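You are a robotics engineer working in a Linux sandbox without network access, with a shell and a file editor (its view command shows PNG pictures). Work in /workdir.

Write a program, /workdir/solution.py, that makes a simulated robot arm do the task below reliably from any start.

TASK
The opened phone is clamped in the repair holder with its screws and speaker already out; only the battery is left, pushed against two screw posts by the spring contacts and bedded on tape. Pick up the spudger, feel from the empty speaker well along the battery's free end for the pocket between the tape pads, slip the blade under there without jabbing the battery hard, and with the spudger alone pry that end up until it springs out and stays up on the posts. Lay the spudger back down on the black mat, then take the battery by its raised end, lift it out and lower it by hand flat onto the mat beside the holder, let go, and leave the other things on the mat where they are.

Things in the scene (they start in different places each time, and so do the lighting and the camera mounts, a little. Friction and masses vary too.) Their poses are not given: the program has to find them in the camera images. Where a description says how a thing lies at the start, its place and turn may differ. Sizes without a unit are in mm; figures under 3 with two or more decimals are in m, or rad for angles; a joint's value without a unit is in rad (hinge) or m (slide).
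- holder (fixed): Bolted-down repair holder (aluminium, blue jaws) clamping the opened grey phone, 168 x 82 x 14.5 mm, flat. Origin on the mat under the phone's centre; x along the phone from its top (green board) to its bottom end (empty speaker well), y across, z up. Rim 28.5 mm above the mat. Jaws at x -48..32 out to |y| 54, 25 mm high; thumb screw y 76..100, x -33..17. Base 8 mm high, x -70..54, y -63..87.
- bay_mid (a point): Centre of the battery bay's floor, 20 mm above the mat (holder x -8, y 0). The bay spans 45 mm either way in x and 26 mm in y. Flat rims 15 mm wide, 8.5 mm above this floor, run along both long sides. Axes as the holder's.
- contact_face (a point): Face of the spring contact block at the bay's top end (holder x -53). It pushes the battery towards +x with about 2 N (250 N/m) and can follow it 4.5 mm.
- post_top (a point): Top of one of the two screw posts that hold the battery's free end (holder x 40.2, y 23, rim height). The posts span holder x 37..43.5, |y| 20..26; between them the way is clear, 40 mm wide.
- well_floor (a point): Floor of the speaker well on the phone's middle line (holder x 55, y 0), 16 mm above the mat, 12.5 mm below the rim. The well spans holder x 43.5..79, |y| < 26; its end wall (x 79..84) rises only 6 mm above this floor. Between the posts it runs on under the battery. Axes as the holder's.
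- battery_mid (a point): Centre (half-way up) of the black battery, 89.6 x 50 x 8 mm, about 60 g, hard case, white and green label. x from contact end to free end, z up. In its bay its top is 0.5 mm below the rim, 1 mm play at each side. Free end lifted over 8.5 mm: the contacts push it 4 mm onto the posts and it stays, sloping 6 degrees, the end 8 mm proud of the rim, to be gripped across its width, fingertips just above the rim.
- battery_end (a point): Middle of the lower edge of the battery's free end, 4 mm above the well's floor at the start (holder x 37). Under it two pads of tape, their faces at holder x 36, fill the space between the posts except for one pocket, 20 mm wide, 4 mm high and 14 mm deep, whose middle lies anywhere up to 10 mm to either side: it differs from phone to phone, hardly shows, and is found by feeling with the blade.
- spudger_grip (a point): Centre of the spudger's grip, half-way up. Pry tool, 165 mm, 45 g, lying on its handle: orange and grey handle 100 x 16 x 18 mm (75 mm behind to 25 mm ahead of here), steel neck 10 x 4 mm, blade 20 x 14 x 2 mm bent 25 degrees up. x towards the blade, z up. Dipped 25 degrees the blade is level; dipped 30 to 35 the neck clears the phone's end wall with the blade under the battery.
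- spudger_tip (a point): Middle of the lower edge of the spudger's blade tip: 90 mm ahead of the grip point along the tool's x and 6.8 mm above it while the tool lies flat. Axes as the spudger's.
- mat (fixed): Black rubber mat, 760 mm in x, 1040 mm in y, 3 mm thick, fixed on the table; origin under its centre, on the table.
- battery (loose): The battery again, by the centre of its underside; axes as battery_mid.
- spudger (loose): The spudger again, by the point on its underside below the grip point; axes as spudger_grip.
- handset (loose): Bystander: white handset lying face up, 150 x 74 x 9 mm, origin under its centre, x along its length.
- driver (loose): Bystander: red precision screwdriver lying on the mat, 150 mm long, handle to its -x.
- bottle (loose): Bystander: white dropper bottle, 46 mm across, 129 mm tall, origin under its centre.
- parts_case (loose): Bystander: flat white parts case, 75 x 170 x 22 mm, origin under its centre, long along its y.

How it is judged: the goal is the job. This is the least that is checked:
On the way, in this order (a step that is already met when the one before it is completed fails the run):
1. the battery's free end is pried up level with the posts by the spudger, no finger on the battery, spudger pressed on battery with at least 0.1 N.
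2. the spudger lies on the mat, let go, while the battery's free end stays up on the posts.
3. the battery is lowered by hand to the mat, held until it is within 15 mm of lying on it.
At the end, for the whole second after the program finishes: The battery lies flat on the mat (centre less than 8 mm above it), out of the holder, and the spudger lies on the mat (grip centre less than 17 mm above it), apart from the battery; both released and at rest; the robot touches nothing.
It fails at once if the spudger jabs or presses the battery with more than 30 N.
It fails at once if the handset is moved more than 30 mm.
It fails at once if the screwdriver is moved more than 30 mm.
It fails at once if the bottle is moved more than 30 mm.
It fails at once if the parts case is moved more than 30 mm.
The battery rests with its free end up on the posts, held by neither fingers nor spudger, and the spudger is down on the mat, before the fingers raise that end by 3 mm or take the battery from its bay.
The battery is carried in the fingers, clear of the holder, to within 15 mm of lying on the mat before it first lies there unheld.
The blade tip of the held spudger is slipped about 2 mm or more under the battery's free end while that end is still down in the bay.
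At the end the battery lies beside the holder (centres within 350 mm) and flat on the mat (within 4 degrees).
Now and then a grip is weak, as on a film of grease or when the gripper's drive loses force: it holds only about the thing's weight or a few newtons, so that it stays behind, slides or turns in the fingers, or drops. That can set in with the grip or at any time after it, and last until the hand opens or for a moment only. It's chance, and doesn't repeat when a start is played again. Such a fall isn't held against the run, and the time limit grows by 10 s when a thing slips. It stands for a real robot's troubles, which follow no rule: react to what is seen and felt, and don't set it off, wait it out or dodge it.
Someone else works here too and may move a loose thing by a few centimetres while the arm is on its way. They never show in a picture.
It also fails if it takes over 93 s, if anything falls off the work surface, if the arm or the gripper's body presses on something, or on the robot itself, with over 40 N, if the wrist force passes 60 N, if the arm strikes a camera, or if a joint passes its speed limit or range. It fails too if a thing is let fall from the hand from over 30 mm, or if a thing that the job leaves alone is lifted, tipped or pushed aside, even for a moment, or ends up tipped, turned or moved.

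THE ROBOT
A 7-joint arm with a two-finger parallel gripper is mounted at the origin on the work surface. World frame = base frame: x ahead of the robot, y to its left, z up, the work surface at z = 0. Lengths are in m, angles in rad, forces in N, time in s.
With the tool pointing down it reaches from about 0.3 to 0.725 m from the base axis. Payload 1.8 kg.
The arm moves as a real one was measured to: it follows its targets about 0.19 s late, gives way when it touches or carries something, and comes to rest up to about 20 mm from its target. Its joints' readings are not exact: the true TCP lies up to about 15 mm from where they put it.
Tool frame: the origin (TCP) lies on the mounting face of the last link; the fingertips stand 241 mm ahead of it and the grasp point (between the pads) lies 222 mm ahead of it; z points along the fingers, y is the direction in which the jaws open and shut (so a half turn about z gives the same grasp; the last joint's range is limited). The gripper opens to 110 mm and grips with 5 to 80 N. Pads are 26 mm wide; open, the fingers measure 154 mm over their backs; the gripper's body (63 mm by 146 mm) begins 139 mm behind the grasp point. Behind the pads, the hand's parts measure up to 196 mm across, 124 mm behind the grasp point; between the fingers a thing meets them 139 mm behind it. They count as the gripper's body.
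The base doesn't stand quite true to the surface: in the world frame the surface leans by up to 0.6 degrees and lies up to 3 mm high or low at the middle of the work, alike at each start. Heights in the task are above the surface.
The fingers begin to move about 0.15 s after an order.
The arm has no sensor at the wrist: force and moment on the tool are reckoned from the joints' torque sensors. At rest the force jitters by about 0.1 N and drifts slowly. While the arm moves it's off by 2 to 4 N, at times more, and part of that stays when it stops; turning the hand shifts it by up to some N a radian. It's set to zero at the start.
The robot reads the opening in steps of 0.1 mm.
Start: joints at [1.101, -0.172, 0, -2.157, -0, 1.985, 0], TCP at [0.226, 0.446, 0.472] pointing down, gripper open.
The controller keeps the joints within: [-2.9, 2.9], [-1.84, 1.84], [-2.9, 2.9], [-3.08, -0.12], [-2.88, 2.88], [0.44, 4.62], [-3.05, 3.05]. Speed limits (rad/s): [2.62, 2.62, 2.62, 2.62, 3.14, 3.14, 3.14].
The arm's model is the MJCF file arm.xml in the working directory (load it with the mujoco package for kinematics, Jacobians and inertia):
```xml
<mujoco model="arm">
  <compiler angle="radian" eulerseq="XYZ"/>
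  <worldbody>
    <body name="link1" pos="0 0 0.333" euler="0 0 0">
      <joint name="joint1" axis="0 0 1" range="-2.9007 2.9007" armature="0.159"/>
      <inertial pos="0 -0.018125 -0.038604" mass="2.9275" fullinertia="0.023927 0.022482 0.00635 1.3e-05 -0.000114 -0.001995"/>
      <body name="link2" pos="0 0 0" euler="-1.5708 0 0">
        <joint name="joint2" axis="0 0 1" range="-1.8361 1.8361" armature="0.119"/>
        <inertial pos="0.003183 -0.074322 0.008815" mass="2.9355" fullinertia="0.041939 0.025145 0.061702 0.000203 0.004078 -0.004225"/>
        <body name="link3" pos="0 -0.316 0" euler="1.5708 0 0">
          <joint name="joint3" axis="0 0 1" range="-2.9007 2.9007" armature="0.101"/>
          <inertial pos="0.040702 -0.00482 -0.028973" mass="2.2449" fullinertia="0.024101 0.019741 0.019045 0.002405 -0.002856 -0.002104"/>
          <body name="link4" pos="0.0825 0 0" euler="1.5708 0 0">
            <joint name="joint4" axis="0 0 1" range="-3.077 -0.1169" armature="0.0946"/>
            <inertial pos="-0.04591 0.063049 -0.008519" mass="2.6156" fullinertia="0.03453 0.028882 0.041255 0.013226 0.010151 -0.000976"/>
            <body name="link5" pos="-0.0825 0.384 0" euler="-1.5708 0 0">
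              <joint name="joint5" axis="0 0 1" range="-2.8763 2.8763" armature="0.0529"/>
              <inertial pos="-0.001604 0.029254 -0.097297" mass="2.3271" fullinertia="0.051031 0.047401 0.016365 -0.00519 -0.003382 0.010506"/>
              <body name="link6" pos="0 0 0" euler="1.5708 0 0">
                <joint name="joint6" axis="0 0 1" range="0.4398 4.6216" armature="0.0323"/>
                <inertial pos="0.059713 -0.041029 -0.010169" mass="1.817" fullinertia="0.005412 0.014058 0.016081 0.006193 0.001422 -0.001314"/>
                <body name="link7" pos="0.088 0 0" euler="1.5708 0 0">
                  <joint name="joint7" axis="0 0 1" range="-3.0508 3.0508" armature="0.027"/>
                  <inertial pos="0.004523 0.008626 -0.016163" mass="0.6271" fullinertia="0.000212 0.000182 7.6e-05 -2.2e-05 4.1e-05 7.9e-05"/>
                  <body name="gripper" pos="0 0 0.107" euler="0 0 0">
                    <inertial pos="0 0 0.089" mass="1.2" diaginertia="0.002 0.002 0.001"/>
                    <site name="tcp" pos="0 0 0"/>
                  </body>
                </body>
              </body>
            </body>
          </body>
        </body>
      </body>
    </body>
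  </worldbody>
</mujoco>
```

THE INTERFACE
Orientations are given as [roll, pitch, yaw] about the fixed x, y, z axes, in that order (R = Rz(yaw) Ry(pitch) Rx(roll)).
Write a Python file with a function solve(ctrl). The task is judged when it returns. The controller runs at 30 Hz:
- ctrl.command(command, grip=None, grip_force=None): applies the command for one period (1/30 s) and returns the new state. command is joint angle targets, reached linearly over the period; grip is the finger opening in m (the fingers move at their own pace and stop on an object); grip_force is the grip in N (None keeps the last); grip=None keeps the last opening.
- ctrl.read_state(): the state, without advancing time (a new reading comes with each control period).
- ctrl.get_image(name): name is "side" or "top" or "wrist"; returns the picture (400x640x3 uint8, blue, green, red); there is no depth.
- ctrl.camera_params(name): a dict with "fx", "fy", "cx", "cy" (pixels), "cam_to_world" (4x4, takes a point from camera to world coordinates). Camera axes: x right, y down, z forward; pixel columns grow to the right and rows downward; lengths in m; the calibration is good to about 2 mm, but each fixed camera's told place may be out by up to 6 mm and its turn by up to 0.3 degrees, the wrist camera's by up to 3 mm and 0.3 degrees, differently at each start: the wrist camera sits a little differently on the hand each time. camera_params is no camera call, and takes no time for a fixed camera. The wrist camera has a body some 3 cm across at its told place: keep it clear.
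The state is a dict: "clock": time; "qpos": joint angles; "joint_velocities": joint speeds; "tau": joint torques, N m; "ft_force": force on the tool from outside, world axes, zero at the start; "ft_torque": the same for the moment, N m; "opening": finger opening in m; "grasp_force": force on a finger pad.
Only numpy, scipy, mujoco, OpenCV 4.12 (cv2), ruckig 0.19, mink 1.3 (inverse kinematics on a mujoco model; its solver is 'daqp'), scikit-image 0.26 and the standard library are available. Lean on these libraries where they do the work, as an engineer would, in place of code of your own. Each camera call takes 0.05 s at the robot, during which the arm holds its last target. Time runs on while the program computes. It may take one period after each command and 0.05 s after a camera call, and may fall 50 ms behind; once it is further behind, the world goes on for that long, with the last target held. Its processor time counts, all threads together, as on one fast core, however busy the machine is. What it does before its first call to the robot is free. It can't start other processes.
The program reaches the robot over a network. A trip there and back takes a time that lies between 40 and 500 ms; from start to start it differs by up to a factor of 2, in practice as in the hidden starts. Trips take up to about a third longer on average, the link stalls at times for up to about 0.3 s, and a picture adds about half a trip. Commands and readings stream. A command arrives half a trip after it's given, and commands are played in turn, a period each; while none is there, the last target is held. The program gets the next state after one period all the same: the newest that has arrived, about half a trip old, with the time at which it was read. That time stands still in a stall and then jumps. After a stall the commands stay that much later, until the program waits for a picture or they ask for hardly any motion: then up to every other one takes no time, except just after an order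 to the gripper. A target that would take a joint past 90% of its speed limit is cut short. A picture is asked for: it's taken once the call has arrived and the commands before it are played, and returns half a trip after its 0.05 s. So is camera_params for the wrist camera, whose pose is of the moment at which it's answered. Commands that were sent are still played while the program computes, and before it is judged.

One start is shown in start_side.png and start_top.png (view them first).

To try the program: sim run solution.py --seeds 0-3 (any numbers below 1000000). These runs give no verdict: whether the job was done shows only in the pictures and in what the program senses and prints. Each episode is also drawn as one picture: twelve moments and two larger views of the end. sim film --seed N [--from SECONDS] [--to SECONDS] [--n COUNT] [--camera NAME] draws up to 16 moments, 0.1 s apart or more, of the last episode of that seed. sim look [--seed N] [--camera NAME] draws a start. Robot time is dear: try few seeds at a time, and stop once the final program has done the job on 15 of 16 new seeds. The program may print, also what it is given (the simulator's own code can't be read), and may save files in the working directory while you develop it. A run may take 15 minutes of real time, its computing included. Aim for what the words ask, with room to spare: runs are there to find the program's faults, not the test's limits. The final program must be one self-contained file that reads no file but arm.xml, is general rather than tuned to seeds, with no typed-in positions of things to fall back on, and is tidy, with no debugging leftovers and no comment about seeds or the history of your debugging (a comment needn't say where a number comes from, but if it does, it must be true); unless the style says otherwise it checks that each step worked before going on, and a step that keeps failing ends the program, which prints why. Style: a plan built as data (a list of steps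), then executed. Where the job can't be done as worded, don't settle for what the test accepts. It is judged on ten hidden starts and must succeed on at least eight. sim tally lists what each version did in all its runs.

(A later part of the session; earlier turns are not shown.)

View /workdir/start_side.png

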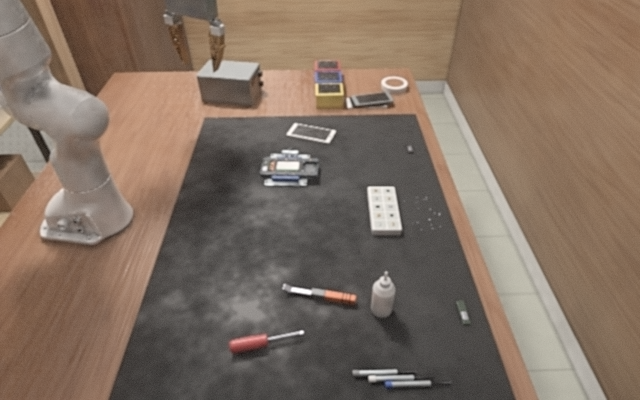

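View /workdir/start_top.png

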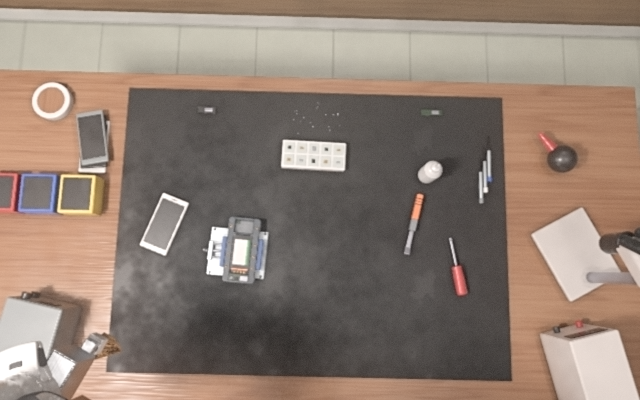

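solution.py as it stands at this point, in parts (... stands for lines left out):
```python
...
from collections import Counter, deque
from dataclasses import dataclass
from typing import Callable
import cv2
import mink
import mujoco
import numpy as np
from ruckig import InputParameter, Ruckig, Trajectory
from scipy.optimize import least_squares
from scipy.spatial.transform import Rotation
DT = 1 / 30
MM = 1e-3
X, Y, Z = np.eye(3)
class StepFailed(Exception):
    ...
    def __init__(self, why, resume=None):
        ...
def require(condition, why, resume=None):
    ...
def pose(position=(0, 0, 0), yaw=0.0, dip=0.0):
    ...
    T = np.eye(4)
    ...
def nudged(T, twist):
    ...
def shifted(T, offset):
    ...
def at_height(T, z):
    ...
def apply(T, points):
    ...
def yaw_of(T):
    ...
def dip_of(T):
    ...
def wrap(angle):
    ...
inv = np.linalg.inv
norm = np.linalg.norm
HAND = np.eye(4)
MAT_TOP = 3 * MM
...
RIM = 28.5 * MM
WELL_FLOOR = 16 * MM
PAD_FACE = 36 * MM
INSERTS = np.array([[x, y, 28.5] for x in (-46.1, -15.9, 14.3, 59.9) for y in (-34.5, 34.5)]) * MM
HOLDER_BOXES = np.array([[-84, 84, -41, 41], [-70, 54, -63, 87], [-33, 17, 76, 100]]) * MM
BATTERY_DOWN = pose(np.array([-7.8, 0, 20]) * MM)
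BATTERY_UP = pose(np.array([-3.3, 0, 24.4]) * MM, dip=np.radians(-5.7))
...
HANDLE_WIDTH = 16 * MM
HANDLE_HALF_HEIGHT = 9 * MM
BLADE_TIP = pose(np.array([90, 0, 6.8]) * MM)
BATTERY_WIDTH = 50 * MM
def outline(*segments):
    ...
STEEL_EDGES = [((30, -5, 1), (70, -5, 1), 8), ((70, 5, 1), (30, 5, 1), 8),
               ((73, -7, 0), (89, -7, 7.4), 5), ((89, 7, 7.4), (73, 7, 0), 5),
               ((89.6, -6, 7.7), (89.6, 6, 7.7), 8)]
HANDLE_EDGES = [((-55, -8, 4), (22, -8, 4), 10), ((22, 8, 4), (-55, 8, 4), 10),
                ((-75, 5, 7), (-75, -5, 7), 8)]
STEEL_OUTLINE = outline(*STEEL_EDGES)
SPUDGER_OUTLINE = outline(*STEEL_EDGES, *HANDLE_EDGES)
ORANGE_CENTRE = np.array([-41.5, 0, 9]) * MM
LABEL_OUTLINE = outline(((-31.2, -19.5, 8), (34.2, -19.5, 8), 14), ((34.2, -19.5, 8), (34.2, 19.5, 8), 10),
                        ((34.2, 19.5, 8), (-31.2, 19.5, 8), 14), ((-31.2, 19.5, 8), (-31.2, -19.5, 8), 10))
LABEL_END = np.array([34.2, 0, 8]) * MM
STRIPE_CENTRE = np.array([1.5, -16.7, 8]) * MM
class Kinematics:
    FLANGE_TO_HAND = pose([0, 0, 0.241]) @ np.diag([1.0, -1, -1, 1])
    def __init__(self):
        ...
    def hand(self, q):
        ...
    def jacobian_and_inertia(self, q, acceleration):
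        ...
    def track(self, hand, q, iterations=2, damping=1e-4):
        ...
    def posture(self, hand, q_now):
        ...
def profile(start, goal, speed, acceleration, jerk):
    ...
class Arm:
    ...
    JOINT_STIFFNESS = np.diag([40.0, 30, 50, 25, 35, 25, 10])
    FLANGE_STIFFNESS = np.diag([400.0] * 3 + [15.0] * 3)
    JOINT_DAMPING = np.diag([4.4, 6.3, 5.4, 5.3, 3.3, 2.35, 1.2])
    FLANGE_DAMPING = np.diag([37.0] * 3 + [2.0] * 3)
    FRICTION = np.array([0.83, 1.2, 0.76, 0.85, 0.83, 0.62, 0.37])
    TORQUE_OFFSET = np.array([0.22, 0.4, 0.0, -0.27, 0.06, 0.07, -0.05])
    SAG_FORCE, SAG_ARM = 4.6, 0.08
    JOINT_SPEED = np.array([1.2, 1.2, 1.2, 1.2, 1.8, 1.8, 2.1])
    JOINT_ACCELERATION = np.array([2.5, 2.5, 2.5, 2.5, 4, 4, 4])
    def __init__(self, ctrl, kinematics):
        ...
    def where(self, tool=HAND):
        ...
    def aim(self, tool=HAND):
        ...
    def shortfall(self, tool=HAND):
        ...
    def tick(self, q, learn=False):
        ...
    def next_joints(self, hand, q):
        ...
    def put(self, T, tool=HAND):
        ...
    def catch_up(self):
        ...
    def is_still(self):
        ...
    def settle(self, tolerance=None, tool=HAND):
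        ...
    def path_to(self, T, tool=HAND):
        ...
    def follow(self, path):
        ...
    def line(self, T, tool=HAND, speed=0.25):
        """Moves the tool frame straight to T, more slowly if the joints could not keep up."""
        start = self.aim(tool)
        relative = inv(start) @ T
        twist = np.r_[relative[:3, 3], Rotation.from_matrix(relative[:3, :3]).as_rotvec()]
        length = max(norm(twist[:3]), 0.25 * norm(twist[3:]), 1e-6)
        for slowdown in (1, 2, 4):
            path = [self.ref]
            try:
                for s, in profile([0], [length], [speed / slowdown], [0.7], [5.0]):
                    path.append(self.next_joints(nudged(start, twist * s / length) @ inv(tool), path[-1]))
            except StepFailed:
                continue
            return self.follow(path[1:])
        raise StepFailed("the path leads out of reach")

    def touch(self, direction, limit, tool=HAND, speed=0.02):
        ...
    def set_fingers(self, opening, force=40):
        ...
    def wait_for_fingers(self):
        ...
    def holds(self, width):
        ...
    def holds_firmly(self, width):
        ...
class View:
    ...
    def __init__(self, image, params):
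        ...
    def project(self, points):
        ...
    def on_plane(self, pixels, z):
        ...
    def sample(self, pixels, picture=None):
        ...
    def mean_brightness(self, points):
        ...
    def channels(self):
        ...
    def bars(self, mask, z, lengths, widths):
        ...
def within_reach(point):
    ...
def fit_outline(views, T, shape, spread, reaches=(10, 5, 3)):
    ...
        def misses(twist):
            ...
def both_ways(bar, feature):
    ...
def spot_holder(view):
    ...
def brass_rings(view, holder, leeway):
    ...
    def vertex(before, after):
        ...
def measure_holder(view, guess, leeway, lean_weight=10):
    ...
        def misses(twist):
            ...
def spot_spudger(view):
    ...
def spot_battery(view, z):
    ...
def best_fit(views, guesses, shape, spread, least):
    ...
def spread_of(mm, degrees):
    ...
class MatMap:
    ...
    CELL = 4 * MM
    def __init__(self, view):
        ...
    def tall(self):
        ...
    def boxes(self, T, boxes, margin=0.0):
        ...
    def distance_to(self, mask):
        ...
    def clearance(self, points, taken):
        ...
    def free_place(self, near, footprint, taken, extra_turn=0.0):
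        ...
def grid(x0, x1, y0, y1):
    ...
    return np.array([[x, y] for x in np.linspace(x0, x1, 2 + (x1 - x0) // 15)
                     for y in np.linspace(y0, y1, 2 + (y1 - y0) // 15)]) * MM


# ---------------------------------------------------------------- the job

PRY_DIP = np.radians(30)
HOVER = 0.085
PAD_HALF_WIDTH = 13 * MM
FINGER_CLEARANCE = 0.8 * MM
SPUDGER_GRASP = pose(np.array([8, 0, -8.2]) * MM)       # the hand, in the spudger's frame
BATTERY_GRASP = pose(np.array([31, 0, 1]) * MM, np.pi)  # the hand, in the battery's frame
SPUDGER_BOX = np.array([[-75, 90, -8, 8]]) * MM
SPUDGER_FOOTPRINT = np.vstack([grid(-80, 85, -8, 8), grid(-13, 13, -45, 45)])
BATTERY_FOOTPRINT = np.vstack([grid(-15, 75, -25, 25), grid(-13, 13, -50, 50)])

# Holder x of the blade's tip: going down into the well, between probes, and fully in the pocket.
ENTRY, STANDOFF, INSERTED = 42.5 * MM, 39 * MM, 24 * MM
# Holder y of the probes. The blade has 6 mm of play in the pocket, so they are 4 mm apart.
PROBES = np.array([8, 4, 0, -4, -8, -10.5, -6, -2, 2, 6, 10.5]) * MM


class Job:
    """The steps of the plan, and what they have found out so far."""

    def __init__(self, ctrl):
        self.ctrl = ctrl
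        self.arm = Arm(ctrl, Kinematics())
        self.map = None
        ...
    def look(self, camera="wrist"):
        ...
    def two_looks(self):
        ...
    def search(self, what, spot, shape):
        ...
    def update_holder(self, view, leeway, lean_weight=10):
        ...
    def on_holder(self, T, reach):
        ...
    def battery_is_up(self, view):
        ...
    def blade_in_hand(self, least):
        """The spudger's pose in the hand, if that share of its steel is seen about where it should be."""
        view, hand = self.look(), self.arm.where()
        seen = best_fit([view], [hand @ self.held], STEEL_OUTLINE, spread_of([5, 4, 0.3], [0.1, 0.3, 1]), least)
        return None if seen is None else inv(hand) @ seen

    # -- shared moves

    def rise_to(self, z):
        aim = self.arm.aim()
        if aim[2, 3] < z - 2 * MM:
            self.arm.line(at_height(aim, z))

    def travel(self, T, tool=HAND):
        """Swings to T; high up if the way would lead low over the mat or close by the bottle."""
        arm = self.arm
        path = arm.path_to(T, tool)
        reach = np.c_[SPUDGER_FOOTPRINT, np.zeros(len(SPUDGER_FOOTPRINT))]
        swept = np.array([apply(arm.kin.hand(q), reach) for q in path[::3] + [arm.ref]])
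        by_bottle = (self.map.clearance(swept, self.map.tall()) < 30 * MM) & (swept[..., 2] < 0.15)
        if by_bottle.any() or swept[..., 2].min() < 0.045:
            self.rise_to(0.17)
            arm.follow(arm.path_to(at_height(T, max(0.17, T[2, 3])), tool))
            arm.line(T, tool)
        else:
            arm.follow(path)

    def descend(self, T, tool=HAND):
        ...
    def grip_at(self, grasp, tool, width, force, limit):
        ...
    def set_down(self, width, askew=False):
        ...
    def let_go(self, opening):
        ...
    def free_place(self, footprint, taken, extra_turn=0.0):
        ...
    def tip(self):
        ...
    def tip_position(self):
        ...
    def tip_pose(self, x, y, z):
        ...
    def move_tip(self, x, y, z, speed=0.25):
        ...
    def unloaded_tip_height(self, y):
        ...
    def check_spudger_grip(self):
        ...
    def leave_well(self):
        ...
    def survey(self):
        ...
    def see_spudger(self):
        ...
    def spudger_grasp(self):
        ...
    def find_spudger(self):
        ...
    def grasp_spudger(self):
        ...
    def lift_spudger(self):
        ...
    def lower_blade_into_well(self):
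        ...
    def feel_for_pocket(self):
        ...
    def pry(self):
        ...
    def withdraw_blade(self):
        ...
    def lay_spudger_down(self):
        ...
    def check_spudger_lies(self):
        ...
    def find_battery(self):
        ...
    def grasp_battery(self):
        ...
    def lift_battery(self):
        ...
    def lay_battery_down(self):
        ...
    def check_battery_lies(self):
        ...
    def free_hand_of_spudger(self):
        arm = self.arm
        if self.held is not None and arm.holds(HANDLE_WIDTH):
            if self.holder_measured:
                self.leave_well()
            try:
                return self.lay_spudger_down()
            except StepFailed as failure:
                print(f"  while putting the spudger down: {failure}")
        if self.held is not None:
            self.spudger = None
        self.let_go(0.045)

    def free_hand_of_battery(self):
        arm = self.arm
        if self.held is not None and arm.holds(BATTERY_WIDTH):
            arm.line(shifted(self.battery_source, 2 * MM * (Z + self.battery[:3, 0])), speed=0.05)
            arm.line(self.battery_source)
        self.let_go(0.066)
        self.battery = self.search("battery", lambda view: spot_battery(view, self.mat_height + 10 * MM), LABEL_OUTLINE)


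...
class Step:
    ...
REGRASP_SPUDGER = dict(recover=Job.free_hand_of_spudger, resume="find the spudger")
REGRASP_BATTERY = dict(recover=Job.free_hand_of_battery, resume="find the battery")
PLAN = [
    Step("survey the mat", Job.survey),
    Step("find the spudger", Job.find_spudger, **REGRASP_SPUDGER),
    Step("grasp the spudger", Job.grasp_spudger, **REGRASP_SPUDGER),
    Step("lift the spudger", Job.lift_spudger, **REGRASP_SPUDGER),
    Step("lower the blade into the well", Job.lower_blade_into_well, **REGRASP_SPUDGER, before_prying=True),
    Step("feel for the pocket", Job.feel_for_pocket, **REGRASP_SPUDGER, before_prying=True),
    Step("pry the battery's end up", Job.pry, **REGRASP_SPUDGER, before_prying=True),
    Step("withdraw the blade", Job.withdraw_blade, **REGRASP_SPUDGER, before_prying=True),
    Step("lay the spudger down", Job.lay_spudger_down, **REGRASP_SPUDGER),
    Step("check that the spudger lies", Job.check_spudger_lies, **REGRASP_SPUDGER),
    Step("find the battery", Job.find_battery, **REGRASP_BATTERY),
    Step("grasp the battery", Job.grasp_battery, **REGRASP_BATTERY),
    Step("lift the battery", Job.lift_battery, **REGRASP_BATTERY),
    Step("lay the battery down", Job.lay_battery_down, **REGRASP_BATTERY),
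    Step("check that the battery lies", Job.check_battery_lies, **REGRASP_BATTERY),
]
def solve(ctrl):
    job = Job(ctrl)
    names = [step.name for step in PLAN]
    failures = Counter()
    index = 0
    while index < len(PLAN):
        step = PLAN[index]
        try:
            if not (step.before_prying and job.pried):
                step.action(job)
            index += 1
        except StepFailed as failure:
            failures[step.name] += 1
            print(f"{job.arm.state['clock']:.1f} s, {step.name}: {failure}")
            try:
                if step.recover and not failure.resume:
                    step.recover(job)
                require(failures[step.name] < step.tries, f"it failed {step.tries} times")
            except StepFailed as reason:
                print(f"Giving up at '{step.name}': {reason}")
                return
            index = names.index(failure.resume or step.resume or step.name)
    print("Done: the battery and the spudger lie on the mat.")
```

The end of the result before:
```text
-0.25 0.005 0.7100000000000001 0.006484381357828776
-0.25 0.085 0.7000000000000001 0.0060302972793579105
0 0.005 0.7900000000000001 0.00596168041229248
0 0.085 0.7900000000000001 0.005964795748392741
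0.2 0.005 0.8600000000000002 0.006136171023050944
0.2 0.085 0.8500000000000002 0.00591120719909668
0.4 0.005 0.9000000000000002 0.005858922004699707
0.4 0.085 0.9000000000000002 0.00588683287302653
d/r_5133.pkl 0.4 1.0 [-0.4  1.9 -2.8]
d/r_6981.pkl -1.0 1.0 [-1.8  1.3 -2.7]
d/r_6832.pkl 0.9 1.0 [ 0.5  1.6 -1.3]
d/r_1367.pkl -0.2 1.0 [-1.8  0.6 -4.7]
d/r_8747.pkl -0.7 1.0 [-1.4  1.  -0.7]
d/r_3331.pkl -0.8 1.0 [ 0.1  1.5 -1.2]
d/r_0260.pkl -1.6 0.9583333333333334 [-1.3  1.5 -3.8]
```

```bash
cd /workdir; echo '{"8541":["withdraw",1.5,0.024,0.3],"6832":["pry",0.4,0.024,0.8],"0260":["lay the battery",0.15,0.056,0.3],"6981":["lay the battery",0.75,0.056,0.3]}' > inject.json
sim run dev.py --seeds 8-11 | grep -v -e 'survey' -e 'check that.* open' -e probe
```

```text
seed 8: ran (59.22 s, 0.5 s of it while the program computed)
  peaks (forces smoothed over 0.04 s; joint_speed as a share of its limit): {'wrist_N': 12.33, 'joint_speed': 0.52}; upsets: ['spudger was moved 16 mm at 1.4 s']
  printed:
      2.6 find the spudger open 90.0 gf 0 
      7.3 grasp the spudger open 13.2 gf 80 tip [ -56.4 -152.1   17.4] held [-8.   0.   8.2]
      8.7 lift the spudger open 13.2 gf 80 tip [ -56.3 -151.2   86. ] held [-6.9 -0.6  8.2]
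     15.2 lower the blade into the well open 13.2 gf 80 tip [43.   8.2 15.7] held [-6.7 -0.9  5.4]
     18.8 feel for the pocket open 13.2 gf 80 tip [22.4  4.6 15.5] held [-6.7 -0.9  5.4]
     20.9 pry the battery's end up open 13.2 gf 80 tip [24.   4.5 27.6] held [-6.7 -0.9  5.4]
          INJECT withdraw 22.5667
     23.1 withdraw the blade open 23.9 gf 0 tip [51.7  4.3 58.5] held [-6.7 -0.9  5.4]
     23.1 lay the spudger down open 23.9 gf 0 tip [51.7  4.3 58.5] held [-6.7 -0.9  5.4]
    23.1 s, lay the spudger down: the spudger has dropped
     29.2 find the spudger open 90.0 gf 0 
     34.3 grasp the spudger open 13.2 gf 80 tip [55.   1.9 30.4] held [-8.   0.   8.2]
     36.1 lift the spudger open 13.2 gf 80 tip [71.8  4.3 94.7] held [-8.   0.   8.2]
     44.6 lay the spudger down open 38.0 gf 0 
     47.2 find the battery open 90.0 gf 0 
     50.9 grasp the battery open 47.2 gf 30 tip [85.6  0.  40.1] held [31.2  1.3 -7.2]
     52.2 lift the battery open 47.2 gf 30 tip [90.7 -1.4 44. ] held [31.2  1.3 -7.2]
     56.9 lay the battery down open 72.1 gf 0 
    Done: the battery and the spudger lie on the mat.
    d/r_8541.pkl
seed 9: ran (77.06 s, 1.1 s of it while the program computed)
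  peaks (forces smoothed over 0.04 s; joint_speed as a share of its limit): {'wrist_N': 11.89, 'joint_speed': 0.65}; upsets: ['spudger was moved 22 mm at 1.3 s']
  printed:
      2.2 find the spudger open 90.0 gf 0 
      6.5 grasp the spudger open 13.2 gf 80 tip [-80.9 364.5  17. ] held [-8.   0.   8.2]
      7.8 lift the spudger open 13.2 gf 80 tip [-83.7 367.2  86.2] held [-9.9 -2.5  8.2]
     14.3 lower the blade into the well open 13.2 gf 80 tip [43.1  8.  15.8] held [-9.8 -2.7  6.9]
     19.5 feel for the pocket open 13.2 gf 80 tip [22.2 -0.8 15.7] held [-9.8 -2.7  6.9]
          INJECT pry 19.9167
     20.1 pry the battery's end up open 18.6 gf 0 tip [24.  -1.2 17.3] held [-9.8 -2.7  6.9]
    20.1 s, pry the battery's end up: the grip on the spudger has failed
          fit find the spudger share 0.73/0.6
     26.9 find the spudger open 90.0 gf 0 
     31.0 grasp the spudger open 13.2 gf 80 tip [47.5 -4.6 42.7] held [-9.   0.   3.9]
     32.7 lift the spudger open 13.2 gf 80 tip [ 62.9  -6.5 100.2] held [-9.   0.   3.9]
    32.7 s, lift the spudger: the spudger is gripped at a slant
      while putting the spudger down: the path leads out of reach
          fit find the spudger share 0.61/0.6
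     37.0 find the spudger open 90.0 gf 0 
          fit grasp the spudger share 0.55/0.6
     38.5 grasp the spudger open 55.0 gf 0 
    38.5 s, grasp the spudger: the spudger is not between the fingers
          fit find the spudger share 0.60/0.6
          fit find the spudger share 0.00/0.6
          fit find the spudger share 0.00/0.6
     43.8 find the spudger open 90.0 gf 0 
    43.8 s, find the spudger: the spudger is not seen lying blade up under the hand
          fit find the spudger share 0.00/0.6
     49.5 find the spudger open 90.0 gf 0 
     52.8 grasp the spudger open 15.1 gf 80 tip [47.8 10.3 32.8] held [-8.   0.   8.2]
          fit lift the spudger share 0.29/0.7
     54.5 lift the spudger open 15.1 gf 80 tip [63.1  8.8 88.6] held [-8.   0.   8.2]
    54.5 s, lift the spudger: the spudger does not sit straight in the fingers
      while putting the spudger down: the path leads out of reach
          fit find the spudger share 0.52/0.6
          fit find the spudger share 0.00/0.6
          fit find the spudger share 0.74/0.6
          fit find the spudger share 0.06/0.6
     58.5 find the spudger open 90.0 gf 0 
    58.5 s, find the spudger: the spudger is not seen lying blade up under the hand
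          fit find the spudger share 0.29/0.6
          fit find the spudger share 0.49/0.45
     62.5 find the spudger open 90.0 gf 0 
     67.5 grasp the spudger open 15.1 gf 80 tip [70.7  9.  10.4] held [-8.   0.   8.2]
          fit lift the spudger share 0.35/0.7
     69.3 lift the spudger open 15.1 gf 80 tip [85.7 10.5 73.4] held [-8.   0.   8.2]
    69.3 s, lift the spudger: the spudger does not sit straight in the fingers
          fit lift the spudger share 0.32/0.8
    Giving up at 'lift the spudger': it failed 3 times
    d/r_6832.pkl
seed 10: ran (59.48 s, 0.37 s of it while the program computed)
  peaks (forces smoothed over 0.04 s; joint_speed as a share of its limit): {'wrist_N': 6.81, 'joint_speed': 0.52}
  printed:
      2.5 find the spudger open 90.0 gf 0 
      7.7 grasp the spudger open 13.2 gf 80 tip [  57.6 -149.6   17.6] held [-8.   0.   8.2]
      9.1 lift the spudger open 13.2 gf 80 tip [  55.3 -149.1   86.1] held [-7.9  1.3  8.2]
     15.5 lower the blade into the well open 13.2 gf 80 tip [44.6  8.6 15.8] held [-7.6  0.9  4. ]
     22.4 feel for the pocket open 13.2 gf 80 tip [22.9 -3.7 15.8] held [-7.6  0.9  4. ]
     24.4 pry the battery's end up open 13.2 gf 80 tip [24.5 -3.7 27.8] held [-7.6  0.9  4. ]
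     26.7 withdraw the blade open 13.2 gf 80 tip [50.3 -4.6 57.8] held [-7.6  0.9  4. ]
     34.5 lay the spudger down open 38.0 gf 0 
     37.0 find the battery open 90.0 gf 0 
     40.7 grasp the battery open 47.1 gf 30 tip [85.6 -0.  40.1] held [31.2  1.8 -9.8]
     42.0 lift the battery open 47.1 gf 30 tip [91.  -0.8 45.5] held [31.2  1.8 -9.8]
          INJECT lay the battery 42.3167
     43.2 lay the battery down open 0.5 gf 0 tip [  82.7 -167.    44.8] held [31.2  1.8 -9.8]
    43.2 s, lay the battery down: the battery has dropped
     48.0 find the battery open 90.0 gf 0 
     51.6 grasp the battery open 46.1 gf 30 tip [ 89.  -19.4  36.4] held [31.3  1.4 -6.4]
     52.8 lift the battery open 46.1 gf 30 tip [ 93.3 -19.8  47.1] held [31.3  1.4 -6.4]
     57.3 lay the battery down open 72.1 gf 0 
    Done: the battery and the spudger lie on the mat.
    d/r_0260.pkl
seed 11: ran (60.18 s, 0.33 s of it while the program computed)
  peaks (forces smoothed over 0.04 s; joint_speed as a share of its limit): {'wrist_N': 7.48, 'joint_speed': 0.63}
  printed:
      2.9 find the spudger open 90.0 gf 0 
      7.7 grasp the spudger open 13.2 gf 80 tip [  51.3 -342.2   16.8] held [-8.   0.   8.2]
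      9.1 lift the spudger open 13.2 gf 80 tip [  47.6 -342.5   86. ] held [-9.2 -2.1  8.2]
     16.5 lower the blade into the well open 13.2 gf 80 tip [43.7  8.  15.7] held [-9.1 -2.3  6.8]
     21.9 feel for the pocket open 13.2 gf 80 tip [22.8  0.3 15.7] held [-9.1 -2.3  6.8]
     24.0 pry the battery's end up open 13.2 gf 80 tip [24.8  0.2 27.8] held [-9.1 -2.3  6.8]
     26.8 withdraw the blade open 13.2 gf 80 tip [52.3 -0.1 58.6] held [-9.1 -2.3  6.8]
     34.4 lay the spudger down open 38.0 gf 0 
     37.0 find the battery open 90.0 gf 0 
     41.0 grasp the battery open 47.0 gf 30 tip [85.6 -0.  40.1] held [31.2 -1.9 -9.1]
     42.4 lift the battery open 47.0 gf 30 tip [90.7 -0.2 44.6] held [31.2 -1.9 -9.1]
          INJECT lay the battery 43.325
     43.7 lay the battery down open 55.2 gf 0 tip [  84.5 -167.5   45.4] held [31.2 -1.9 -9.1]
    43.7 s, lay the battery down: the battery has dropped
     48.5 find the battery open 90.0 gf 0 
     52.4 grasp the battery open 47.1 gf 30 tip [  82.7 -173.6   11.1] held [31.1 -1.8 -3.8]
     53.6 lift the battery open 47.1 gf 30 tip [  87.8 -174.9   44.5] held [31.1 -1.8 -3.8]
     58.0 lay the battery down open 72.1 gf 0 
    Done: the battery and the spudger lie on the mat.
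    d/r_6981.pkl
seed 8 drawn, picture: /workdir/pics/film_29_8.png
seed 9 drawn, picture: /workdir/pics/film_29_9.png
seed 10 drawn, picture: /workdir/pics/film_29_10.png
seed 11 drawn, picture: /workdir/pics/film_29_11.png
4 run
```

```bash
cd /workdir; python - <<'E'
exec(open('ed.py').read())
between("    def rise_to(self, z):","    def travel(",'''    def rise_to(self, z):
        if self.arm.aim()[2, 3] < z - 2 * MM:
            self.arm.line(raised(self.arm.aim(), z))

''')
rep("arm.follow(arm.path_to(at_height(T, max(0.17, T[2, 3])), tool))","arm.follow(arm.path_to(raised(T @ inv(tool), OVER_BOTTLE)))")
rep("self.rise_to(0.17)","self.rise_to(OVER_BOTTLE)")
rep("HOVER = 0.085\n","HOVER = 0.085\nOVER_BOTTLE = 0.19\n")
rep("class Job:",'''def raised(hand, z):
    """The hand pose at that height; high up it is also drawn in to where the arm can reach."""
    flange = (hand @ inv(Kinematics.FLANGE_TO_HAND))[:3, 3] * [1, 1, 0]
    excess = max(0.0, norm(flange) - 0.7) if z > HOVER else 0.0
    return shifted(at_height(hand, z), -excess * flange / norm(flange))


class Job:''')
rep('''            except StepFailed as failure:
                print(f"  while putting the spudger down: {failure}")
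''','''            except StepFailed:
                if arm.holds(HANDLE_WIDTH):
                    raise
''')
rep('''        if self.held is not None and arm.holds(BATTERY_WIDTH):
''','''        if self.held is not None and arm.holds(BATTERY_WIDTH):
            arm.line(at_height(self.battery_source, max(arm.aim()[2, 3], self.battery_source[2, 3] + 10 * MM)))
''')
save()
E
mv inject.py inject.off; sim run dev.py --seeds 20-27 | grep -v -e 'survey' -e 'check that.* open' -e 'find the.* open' -e 'withdraw.* open' -e 'lift the.* open' -e drawn
```

```text
seed 20: ran (47.78 s, 0.24 s of it while the program computed)
  peaks (forces smoothed over 0.04 s; joint_speed as a share of its limit): {'wrist_N': 7.02, 'joint_speed': 0.63}; upsets: ['spudger was moved 26 mm at 0.8 s']
  printed:
      7.1 grasp the spudger open 13.2 gf 80 tip [-81.9 266.3  16.6] held [-8.   0.   8.2]
     15.0 lower the blade into the well open 13.2 gf 80 tip [42.2  8.4 15.8] held [-9.2 -1.1  8.6]
          probe [34.2  8.1 17.8]
          probe [34.   4.1 17.7]
          probe [33.9  0.1 17.6]
          probe [25.8 -4.2 15.6]
          probe [22.1 -4.2 15.6]
     21.9 feel for the pocket open 13.2 gf 80 tip [22.1 -4.2 15.6] held [-9.2 -1.1  8.6]
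     24.0 pry the battery's end up open 13.2 gf 80 tip [24.4 -3.9 28.1] held [-9.2 -1.1  8.6]
     32.3 lay the spudger down open 38.0 gf 0 
     39.6 grasp the battery open 47.2 gf 30 tip [85.6 -0.  40.1] held [31.   0.  -7.1]
     45.7 lay the battery down open 72.1 gf 0 
    Done: the battery and the spudger lie on the mat.
    d/r_7748.pkl
seed 21: ran (43.68 s, 0.42 s of it while the program computed)
  peaks (forces smoothed over 0.04 s; joint_speed as a share of its limit): {'wrist_N': 6.41, 'joint_speed': 0.63}
  printed:
      7.2 grasp the spudger open 13.2 gf 80 tip [ -14.3 -316.4   17.7] held [-8.   0.   8.2]
     15.6 lower the blade into the well open 13.2 gf 80 tip [42.5  7.9 15.8] held [-8.7 -2.   7.8]
          probe [25.5  8.7 15.9]
          probe [21.9  8.8 15.9]
     17.4 feel for the pocket open 13.2 gf 80 tip [21.9  8.8 15.9] held [-8.7 -2.   7.8]
     19.4 pry the battery's end up open 13.2 gf 80 tip [24.   8.2 27.7] held [-8.7 -2.   7.8]
     29.4 lay the spudger down open 38.0 gf 0 
     35.5 grasp the battery open 47.1 gf 30 tip [85.6 -0.  40.1] held [30.9 -0.8 -7.3]
     41.5 lay the battery down open 72.1 gf 0 
    Done: the battery and the spudger lie on the mat.
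    d/r_8375.pkl
seed 22: ran (45.72 s, 0.47 s of it while the program computed)
  peaks (forces smoothed over 0.04 s; joint_speed as a share of its limit): {'wrist_N': 19.36, 'joint_speed': 0.64}
  printed:
      7.7 grasp the spudger open 13.2 gf 80 tip [-73.5 223.5  18.8] held [-8.   0.   8.2]
     15.4 lower the blade into the well open 13.2 gf 80 tip [45.6  9.2 15.8] held [-9.8 -2.2  2.9]
          probe [34.8  8.4 18.2]
          probe [26.3  4.2 15.8]
          probe [22.6  4.2 15.8]
     19.0 feel for the pocket open 13.2 gf 80 tip [22.6  4.2 15.8] held [-9.8 -2.2  2.9]
     21.1 pry the battery's end up open 13.2 gf 80 tip [24.5  4.6 28.2] held [-9.8 -2.2  2.9]
     31.0 lay the spudger down open 38.0 gf 0 
     37.4 grasp the battery open 47.2 gf 30 tip [85.6  0.  40.1] held [31.1 -0.7 -8.9]
     43.6 lay the battery down open 72.1 gf 0 
    Done: the battery and the spudger lie on the mat.
    d/r_8633.pkl
seed 23: ran (45.34 s, 0.44 s of it while the program computed)
  peaks (forces smoothed over 0.04 s; joint_speed as a share of its limit): {'wrist_N': 20.09, 'joint_speed': 0.64}; upsets: ['spudger was moved 27 mm at 1.1 s']
  printed:
      6.7 grasp the spudger open 13.2 gf 80 tip [239.9 -61.2  20.4] held [-8.   0.   8.2]
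     15.8 lower the blade into the well open 13.2 gf 80 tip [43.   8.1 15.8] held [-8.5 -1.8  8.1]
          probe [26.5  8.4 15.8]
          probe [23.1  8.4 15.9]
     17.6 feel for the pocket open 13.2 gf 80 tip [23.1  8.4 15.9] held [-8.5 -1.8  8.1]
     19.6 pry the battery's end up open 13.2 gf 80 tip [24.6  8.5 27.7] held [-8.5 -1.8  8.1]
     30.1 lay the spudger down open 38.0 gf 0 
     36.4 grasp the battery open 47.1 gf 30 tip [85.6 -0.  40.1] held [31.3 -0.9 -5.3]
     43.2 lay the battery down open 72.1 gf 0 
    Done: the battery and the spudger lie on the mat.
    d/r_5233.pkl
seed 24: ran (40.81 s, 0.33 s of it while the program computed)
  peaks (forces smoothed over 0.04 s; joint_speed as a share of its limit): {'wrist_N': 9.16, 'joint_speed': 0.63}; upsets: ['spudger was moved 35 mm at 1.4 s']
  printed:
      6.8 grasp the spudger open 13.2 gf 80 tip [ 33.7 123.   19. ] held [-8.   0.   8.2]
     14.2 lower the blade into the well open 13.2 gf 80 tip [44.8  8.5 15.8] held [-8.6  0.9  4.1]
          probe [26.2  7.9 15.6]
          probe [22.7  8.  15.6]
     16.0 feel for the pocket open 13.2 gf 80 tip [22.7  8.  15.6] held [-8.6  0.9  4.1]
     18.0 pry the battery's end up open 13.2 gf 80 tip [24.5  7.9 27.9] held [-8.6  0.9  4.1]
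     27.2 lay the spudger down open 38.0 gf 0 
     32.9 grasp the battery open 47.1 gf 30 tip [85.6  0.  40.1] held [31.4  2.7 -8.8]
     38.8 lay the battery down open 72.1 gf 0 
    Done: the battery and the spudger lie on the mat.
    d/r_1053.pkl
seed 25: ran (53.3 s, 0.22 s of it while the program computed)
  peaks (forces smoothed over 0.04 s; joint_speed as a share of its limit): {'wrist_N': 6.95, 'joint_speed': 0.66}
  printed:
      7.0 grasp the spudger open 13.2 gf 80 tip [ 106.2 -196.5   20.6] held [-8.   0.   8.2]
     16.9 lower the blade into the well open 13.2 gf 80 tip [44.3  8.8 15.7] held [-7.2  0.4  4.4]
          probe [34.7  8.6 17.3]
          probe [34.6  4.5 17.4]
          probe [34.4  0.4 17.4]
          probe [26.4 -3.6 15.8]
          probe [22.7 -3.6 15.9]
     23.9 feel for the pocket open 13.2 gf 80 tip [22.7 -3.6 15.9] held [-7.2  0.4  4.4]
     25.9 pry the battery's end up open 13.2 gf 80 tip [24.6 -3.4 28.2] held [-7.2  0.4  4.4]
     36.5 lay the spudger down open 38.0 gf 0 
     44.5 grasp the battery open 47.1 gf 30 tip [85.6  0.  40.1] held [31.   2.1 -8.1]
     51.1 lay the battery down open 72.1 gf 0 
    Done: the battery and the spudger lie on the mat.
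    d/r_1738.pkl
seed 26: ran (15.72 s, 0.14 s of it while the program computed)
  peaks (forces smoothed over 0.04 s; joint_speed as a share of its limit): {'wrist_N': 6.48, 'joint_speed': 0.68}
  printed:
      7.4 grasp the spudger open 13.2 gf 80 tip [ -57.6 -371.1   17.3] held [-8.   0.   8.2]
    8.5 s, lift the spudger: the grip on the spudger has failed
    Giving up at 'lift the spudger': the path leads out of reach
    d/r_9187.pkl
seed 27: ran (46.02 s, 0.34 s of it while the program computed)
  peaks (forces smoothed over 0.04 s; joint_speed as a share of its limit): {'wrist_N': 11.45, 'joint_speed': 0.64}; upsets: ['spudger was moved 32 mm at 0.8 s']
  printed:
      6.5 grasp the spudger open 13.2 gf 80 tip [-75.  276.6  17.5] held [-8.   0.   8.2]
     15.3 lower the blade into the well open 13.2 gf 80 tip [43.3  8.1 15.9] held [-8.4 -2.8  8.5]
          probe [34.5  7.8 17.1]
          probe [34.1  3.9 17. ]
          probe [27.1 -0.3 16. ]
          probe [23.1 -0.3 16. ]
     20.6 feel for the pocket open 13.2 gf 80 tip [23.1 -0.3 16. ] held [-8.4 -2.8  8.5]
     22.6 pry the battery's end up open 13.2 gf 80 tip [24.9 -0.1 27.6] held [-8.4 -2.8  8.5]
     30.4 lay the spudger down open 38.0 gf 0 
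     37.1 grasp the battery open 47.2 gf 30 tip [85.6 -0.  40.1] held [31.  -2.8 -9. ]
     44.1 lay the battery down open 72.1 gf 0 
    Done: the battery and the spudger lie on the mat.
    d/r_5468.pkl
8 run
```

```bash
cd /workdir; python - <<'E'
from solution import *
import pickle
from scipy.ndimage import median_filter
np.set_printoptions(precision=2,suppress=True,linewidth=160)
k=Kinematics()
L,I=pickle.load(open('d/r_9187.pkl','rb'))
for l in L[200::12]+L[-1:]:print(round(l['clock'],1),l['tag'],k.hand(l['ref'])[:3,3]*1e3,l['ref'],round(l['opening']*1e3,1),round(l['grasp_force']))
for r in('8633','5233'):
    L,I=pickle.load(open(f'd/r_{r}.pkl','rb'));F=np.array([l['ft_force'] for l in L])
    D=F-median_filter(F,(61,1));n=np.linalg.norm(D,axis=1)
    for i in sorted(np.argsort(-n)[:4]):print(r,round(L[i]['clock'],2),L[i]['tag'],D[i],k.hand(L[i]['qpos'])[:3,3]*1e3,k.hand(L[i]['ref'])[2,3]*1e3,L[i]['qpos'])
E
ls -t pics | head -8
```

```text
7.8 lift the spudger [ 475.29 -122.78   35.33] [-0.25  0.08 -0.01 -2.42 -0.    2.5   0.25] 10.8 80
8.2 lift the spudger [ 475.29 -122.78   74.99] [-0.25 -0.   -0.01 -2.4  -0.    2.4   0.25] 10.4 80
8.6 lift the spudger [ 475.29 -122.78   78.84] [-0.25 -0.01 -0.01 -2.4  -0.    2.39  0.25] 10.4 80
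9.0 lift the spudger [ 475.29 -122.78  152.37] [-0.25 -0.13 -0.01 -2.32 -0.    2.2   0.25] 10.4 80
9.4 lift the spudger [ 475.29 -122.78  190.  ] [-0.25 -0.17 -0.01 -2.26 -0.    2.1   0.25] 10.4 80
9.8 lift the spudger [485.43 -61.06 198.58] [-0.25 -0.2   0.11 -2.27  0.05  2.09  0.46] 10.4 80
10.2 lift the spudger [484.81  48.23 204.82] [-0.25 -0.23  0.32 -2.28  0.1   2.08  1.2 ] 10.4 80
10.6 lift the spudger [459.4  152.11 203.79] [-0.25 -0.26  0.53 -2.29  0.16  2.08  2.04] 10.4 80
11.0 lift the spudger [411.78 244.71 194.27] [-0.25 -0.29  0.74 -2.29  0.22  2.07  2.73] 10.4 80
11.4 lift the spudger [388.   276.   189.75] [-0.25 -0.31  0.82 -2.3   0.26  2.07  2.85] 10.4 80
11.8 lift the spudger [388.   276.   167.82] [-0.26 -0.28  0.84 -2.34  0.25  2.13  2.86] 10.4 80
12.2 lift the spudger [388.   276.   142.82] [-0.27 -0.24  0.87 -2.37  0.23  2.2   2.88] 10.4 80
12.6 lift the spudger [388.   276.   117.82] [-0.28 -0.19  0.89 -2.4   0.19  2.28  2.91] 10.4 80
13.0 lift the spudger [388.   276.    92.82] [-0.3  -0.12  0.92 -2.43  0.14  2.35  2.95] 10.4 80
13.4 lift the spudger [387.98 275.98  70.4 ] [-0.44 -0.07  1.06 -2.45  0.09  2.42  2.99] 10.4 80
13.9 lift the spudger [388. 276.  70.] [-0.45 -0.07  1.07 -2.45  0.09  2.42  2.99] 10.4 80
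14.2 lift the spudger [388. 276.  70.] [-0.45 -0.07  1.07 -2.45  0.09  2.42  2.99] 10.4 80
8633 5.62 grasp the spudger [-3.26 -1.93 13.88] [572.16 171.07   5.21] -6.5338343501911424 [ 0.93  0.5  -0.67 -2.02  0.45  2.37  2.79]
8633 5.66 grasp the spudger [-3.32 -1.79 13.9 ] [572.22 171.07   5.21] -6.5338343501911424 [ 0.93  0.5  -0.67 -2.02  0.45  2.37  2.79]
8633 5.69 grasp the spudger [-4.17 -2.93  9.81] [572.39 171.16   5.54] -6.5338343501911424 [ 0.93  0.5  -0.67 -2.02  0.45  2.37  2.79]
8633 5.86 grasp the spudger [-2.77 -2.01  9.79] [572.26 171.04   5.47] -6.502970241569511 [ 0.93  0.5  -0.67 -2.02  0.45  2.37  2.79]
5233 4.4 grasp the spudger [-5.13  0.93 22.6 ] [ 621.08 -135.72    6.16] -1.6257751258569597 [ 0.38  0.6  -0.65 -1.87  0.48  2.31 -1.38]
5233 4.43 grasp the spudger [-10.01  -0.13  20.29] [ 621.55 -135.7     5.67] -2.0476150745414867 [ 0.38  0.6  -0.65 -1.87  0.48  2.31 -1.38]
5233 4.87 grasp the spudger [-4.73 -0.01  9.08] [ 622.11 -135.92    6.51] -6.844433543863521 [ 0.37  0.6  -0.64 -1.87  0.49  2.31 -1.39]
5233 5.27 grasp the spudger [-4.88 -0.13  8.89] [ 622.25 -135.94    6.65] 0.8172313570788958 [ 0.37  0.6  -0.64 -1.87  0.49  2.31 -1.39]
film_37_27.png
film_37_26.png
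film_37_25.png
film_37_24.png
film_37_23.png
film_37_22.png
film_37_21.png
film_37_20.png
```

```bash
cd /workdir; python - <<'E'
from solution import *
import pickle,glob
np.set_printoptions(precision=1,suppress=True,linewidth=160)
k=Kinematics()
L,I=pickle.load(open('d/r_5233.pkl','rb'))
print([(round(l['clock'],2),round(k.hand(l['ref'])[2,3]*1e3),round(k.hand(l['qpos'])[2,3]*1e3)) for l in L if 3.6<l['clock']<4.9][::2])
for f in glob.glob('d/r_*'):
    L,I=pickle.load(open(f,'rb'));o=[]
    for i in I[1:3]:
        v=View(i['image'],i['params']);T=best_fit([v],spot_spudger(v)+[i['spudger']],SPUDGER_OUTLINE,spread_of([10,10,8],[.3,.3,6]),.6);o.append(round(T[2,3]*1e3-9,1))
    print(f,o,round(min(k.hand(l['qpos'])[2,3] for l in L if l['tag']=='grasp the spudger')*1e3,1), 'holder',L[-1]['holder'][:2,3]*1e3,round(np.degrees(yaw_of(L[-1]['holder']))),'spudger',I[1]['spudger'][:2,3]*1e3)
E
```

```text
[(3.9, 35, 35), (3.97, 34, 35), (4.03, 31, 35), (4.09, 25, 35), (4.16, 18, 33), (4.23, 10, 27), (4.3, 3, 19), (4.37, -1, 10), (4.43, -2, 6), (4.5, -2, 7), (4.57, -4, 7), (4.63, -5, 7), (4.7, -6, 6), (4.77, -7, 7)]
d/r_0967.pkl [np.float64(3.3), np.float64(2.5)] 3.2 holder [ 579.8 -132.5] 21 spudger [402.3 171.6]
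d/r_1738.pkl [np.float64(10.3), np.float64(9.2)] 7.2 holder [568.8 -16.2] -6 spudger [ 581.5 -275.9]
d/r_5133.pkl [np.float64(6.2), np.float64(5.9)] 5.7 holder [ 444.3 -244.4] -10 spudger [533.3 224.8]
d/r_6981.pkl [np.float64(2.9), np.float64(1.5)] 3.2 holder [488.   44.8] -21 spudger [ 377.6 -189.5]
d/r_5233.pkl [np.float64(9.9), np.float64(-9.0)] 5.7 holder [479.3  54.9] -18 spudger [ 588.5 -148.7]
d/r_8375.pkl [np.float64(5.4), np.float64(4.9)] 4.1 holder [560.2 107.3] -19 spudger [459.8 -76.6]
d/r_6832.pkl [np.float64(6.6), np.float64(5.1)] 4.1 holder [ 605.5 -204.7] 13 spudger [463.7 248. ]
d/r_1367.pkl [np.float64(9.3), np.float64(8.6)] 5.9 holder [598.6 154.1] -19 spudger [ 537.1 -118.4]
d/r_1053.pkl [np.float64(6.6), np.float64(6.1)] 5.8 holder [485. -98.] 1 spudger [582.  139.9]
d/r_8541.pkl [np.float64(7.0), np.float64(6.4)] 3.9 holder [508.7 209.8] 13 spudger [438.3 -52.2]
d/r_8633.pkl [np.float64(8.4), np.float64(-12.7)] 5.2 holder [608.  -75.7] 7 spudger [566.9 176.1]
d/r_8747.pkl [np.float64(9.9), np.float64(9.2)] 7.8 holder [542.  237.4] -6 spudger [ 649.1 -166.3]
d/r_7748.pkl [np.float64(4.1), np.float64(4.3)] 3.4 holder [ 563.9 -127.7] 1 spudger [423.5 196.1]
d/r_3331.pkl [np.float64(7.5), np.float64(5.6)] 3.8 holder [ 554.  -210.6] -12 spudger [411.2 239.1]
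d/r_5468.pkl [np.float64(1.4), np.float64(1.5)] 4.6 holder [ 636.5 -206.3] -8 spudger [525.5  70.4]
d/r_0260.pkl [np.float64(6.3), np.float64(4.5)] 4.5 holder [503.5  27.1] -16 spudger [ 455.8 -191.5]
d/r_9187.pkl [np.float64(5.2), np.float64(4.6)] 4.2 holder [550.1 213.6] 8 spudger [ 457.  -109.9]
```

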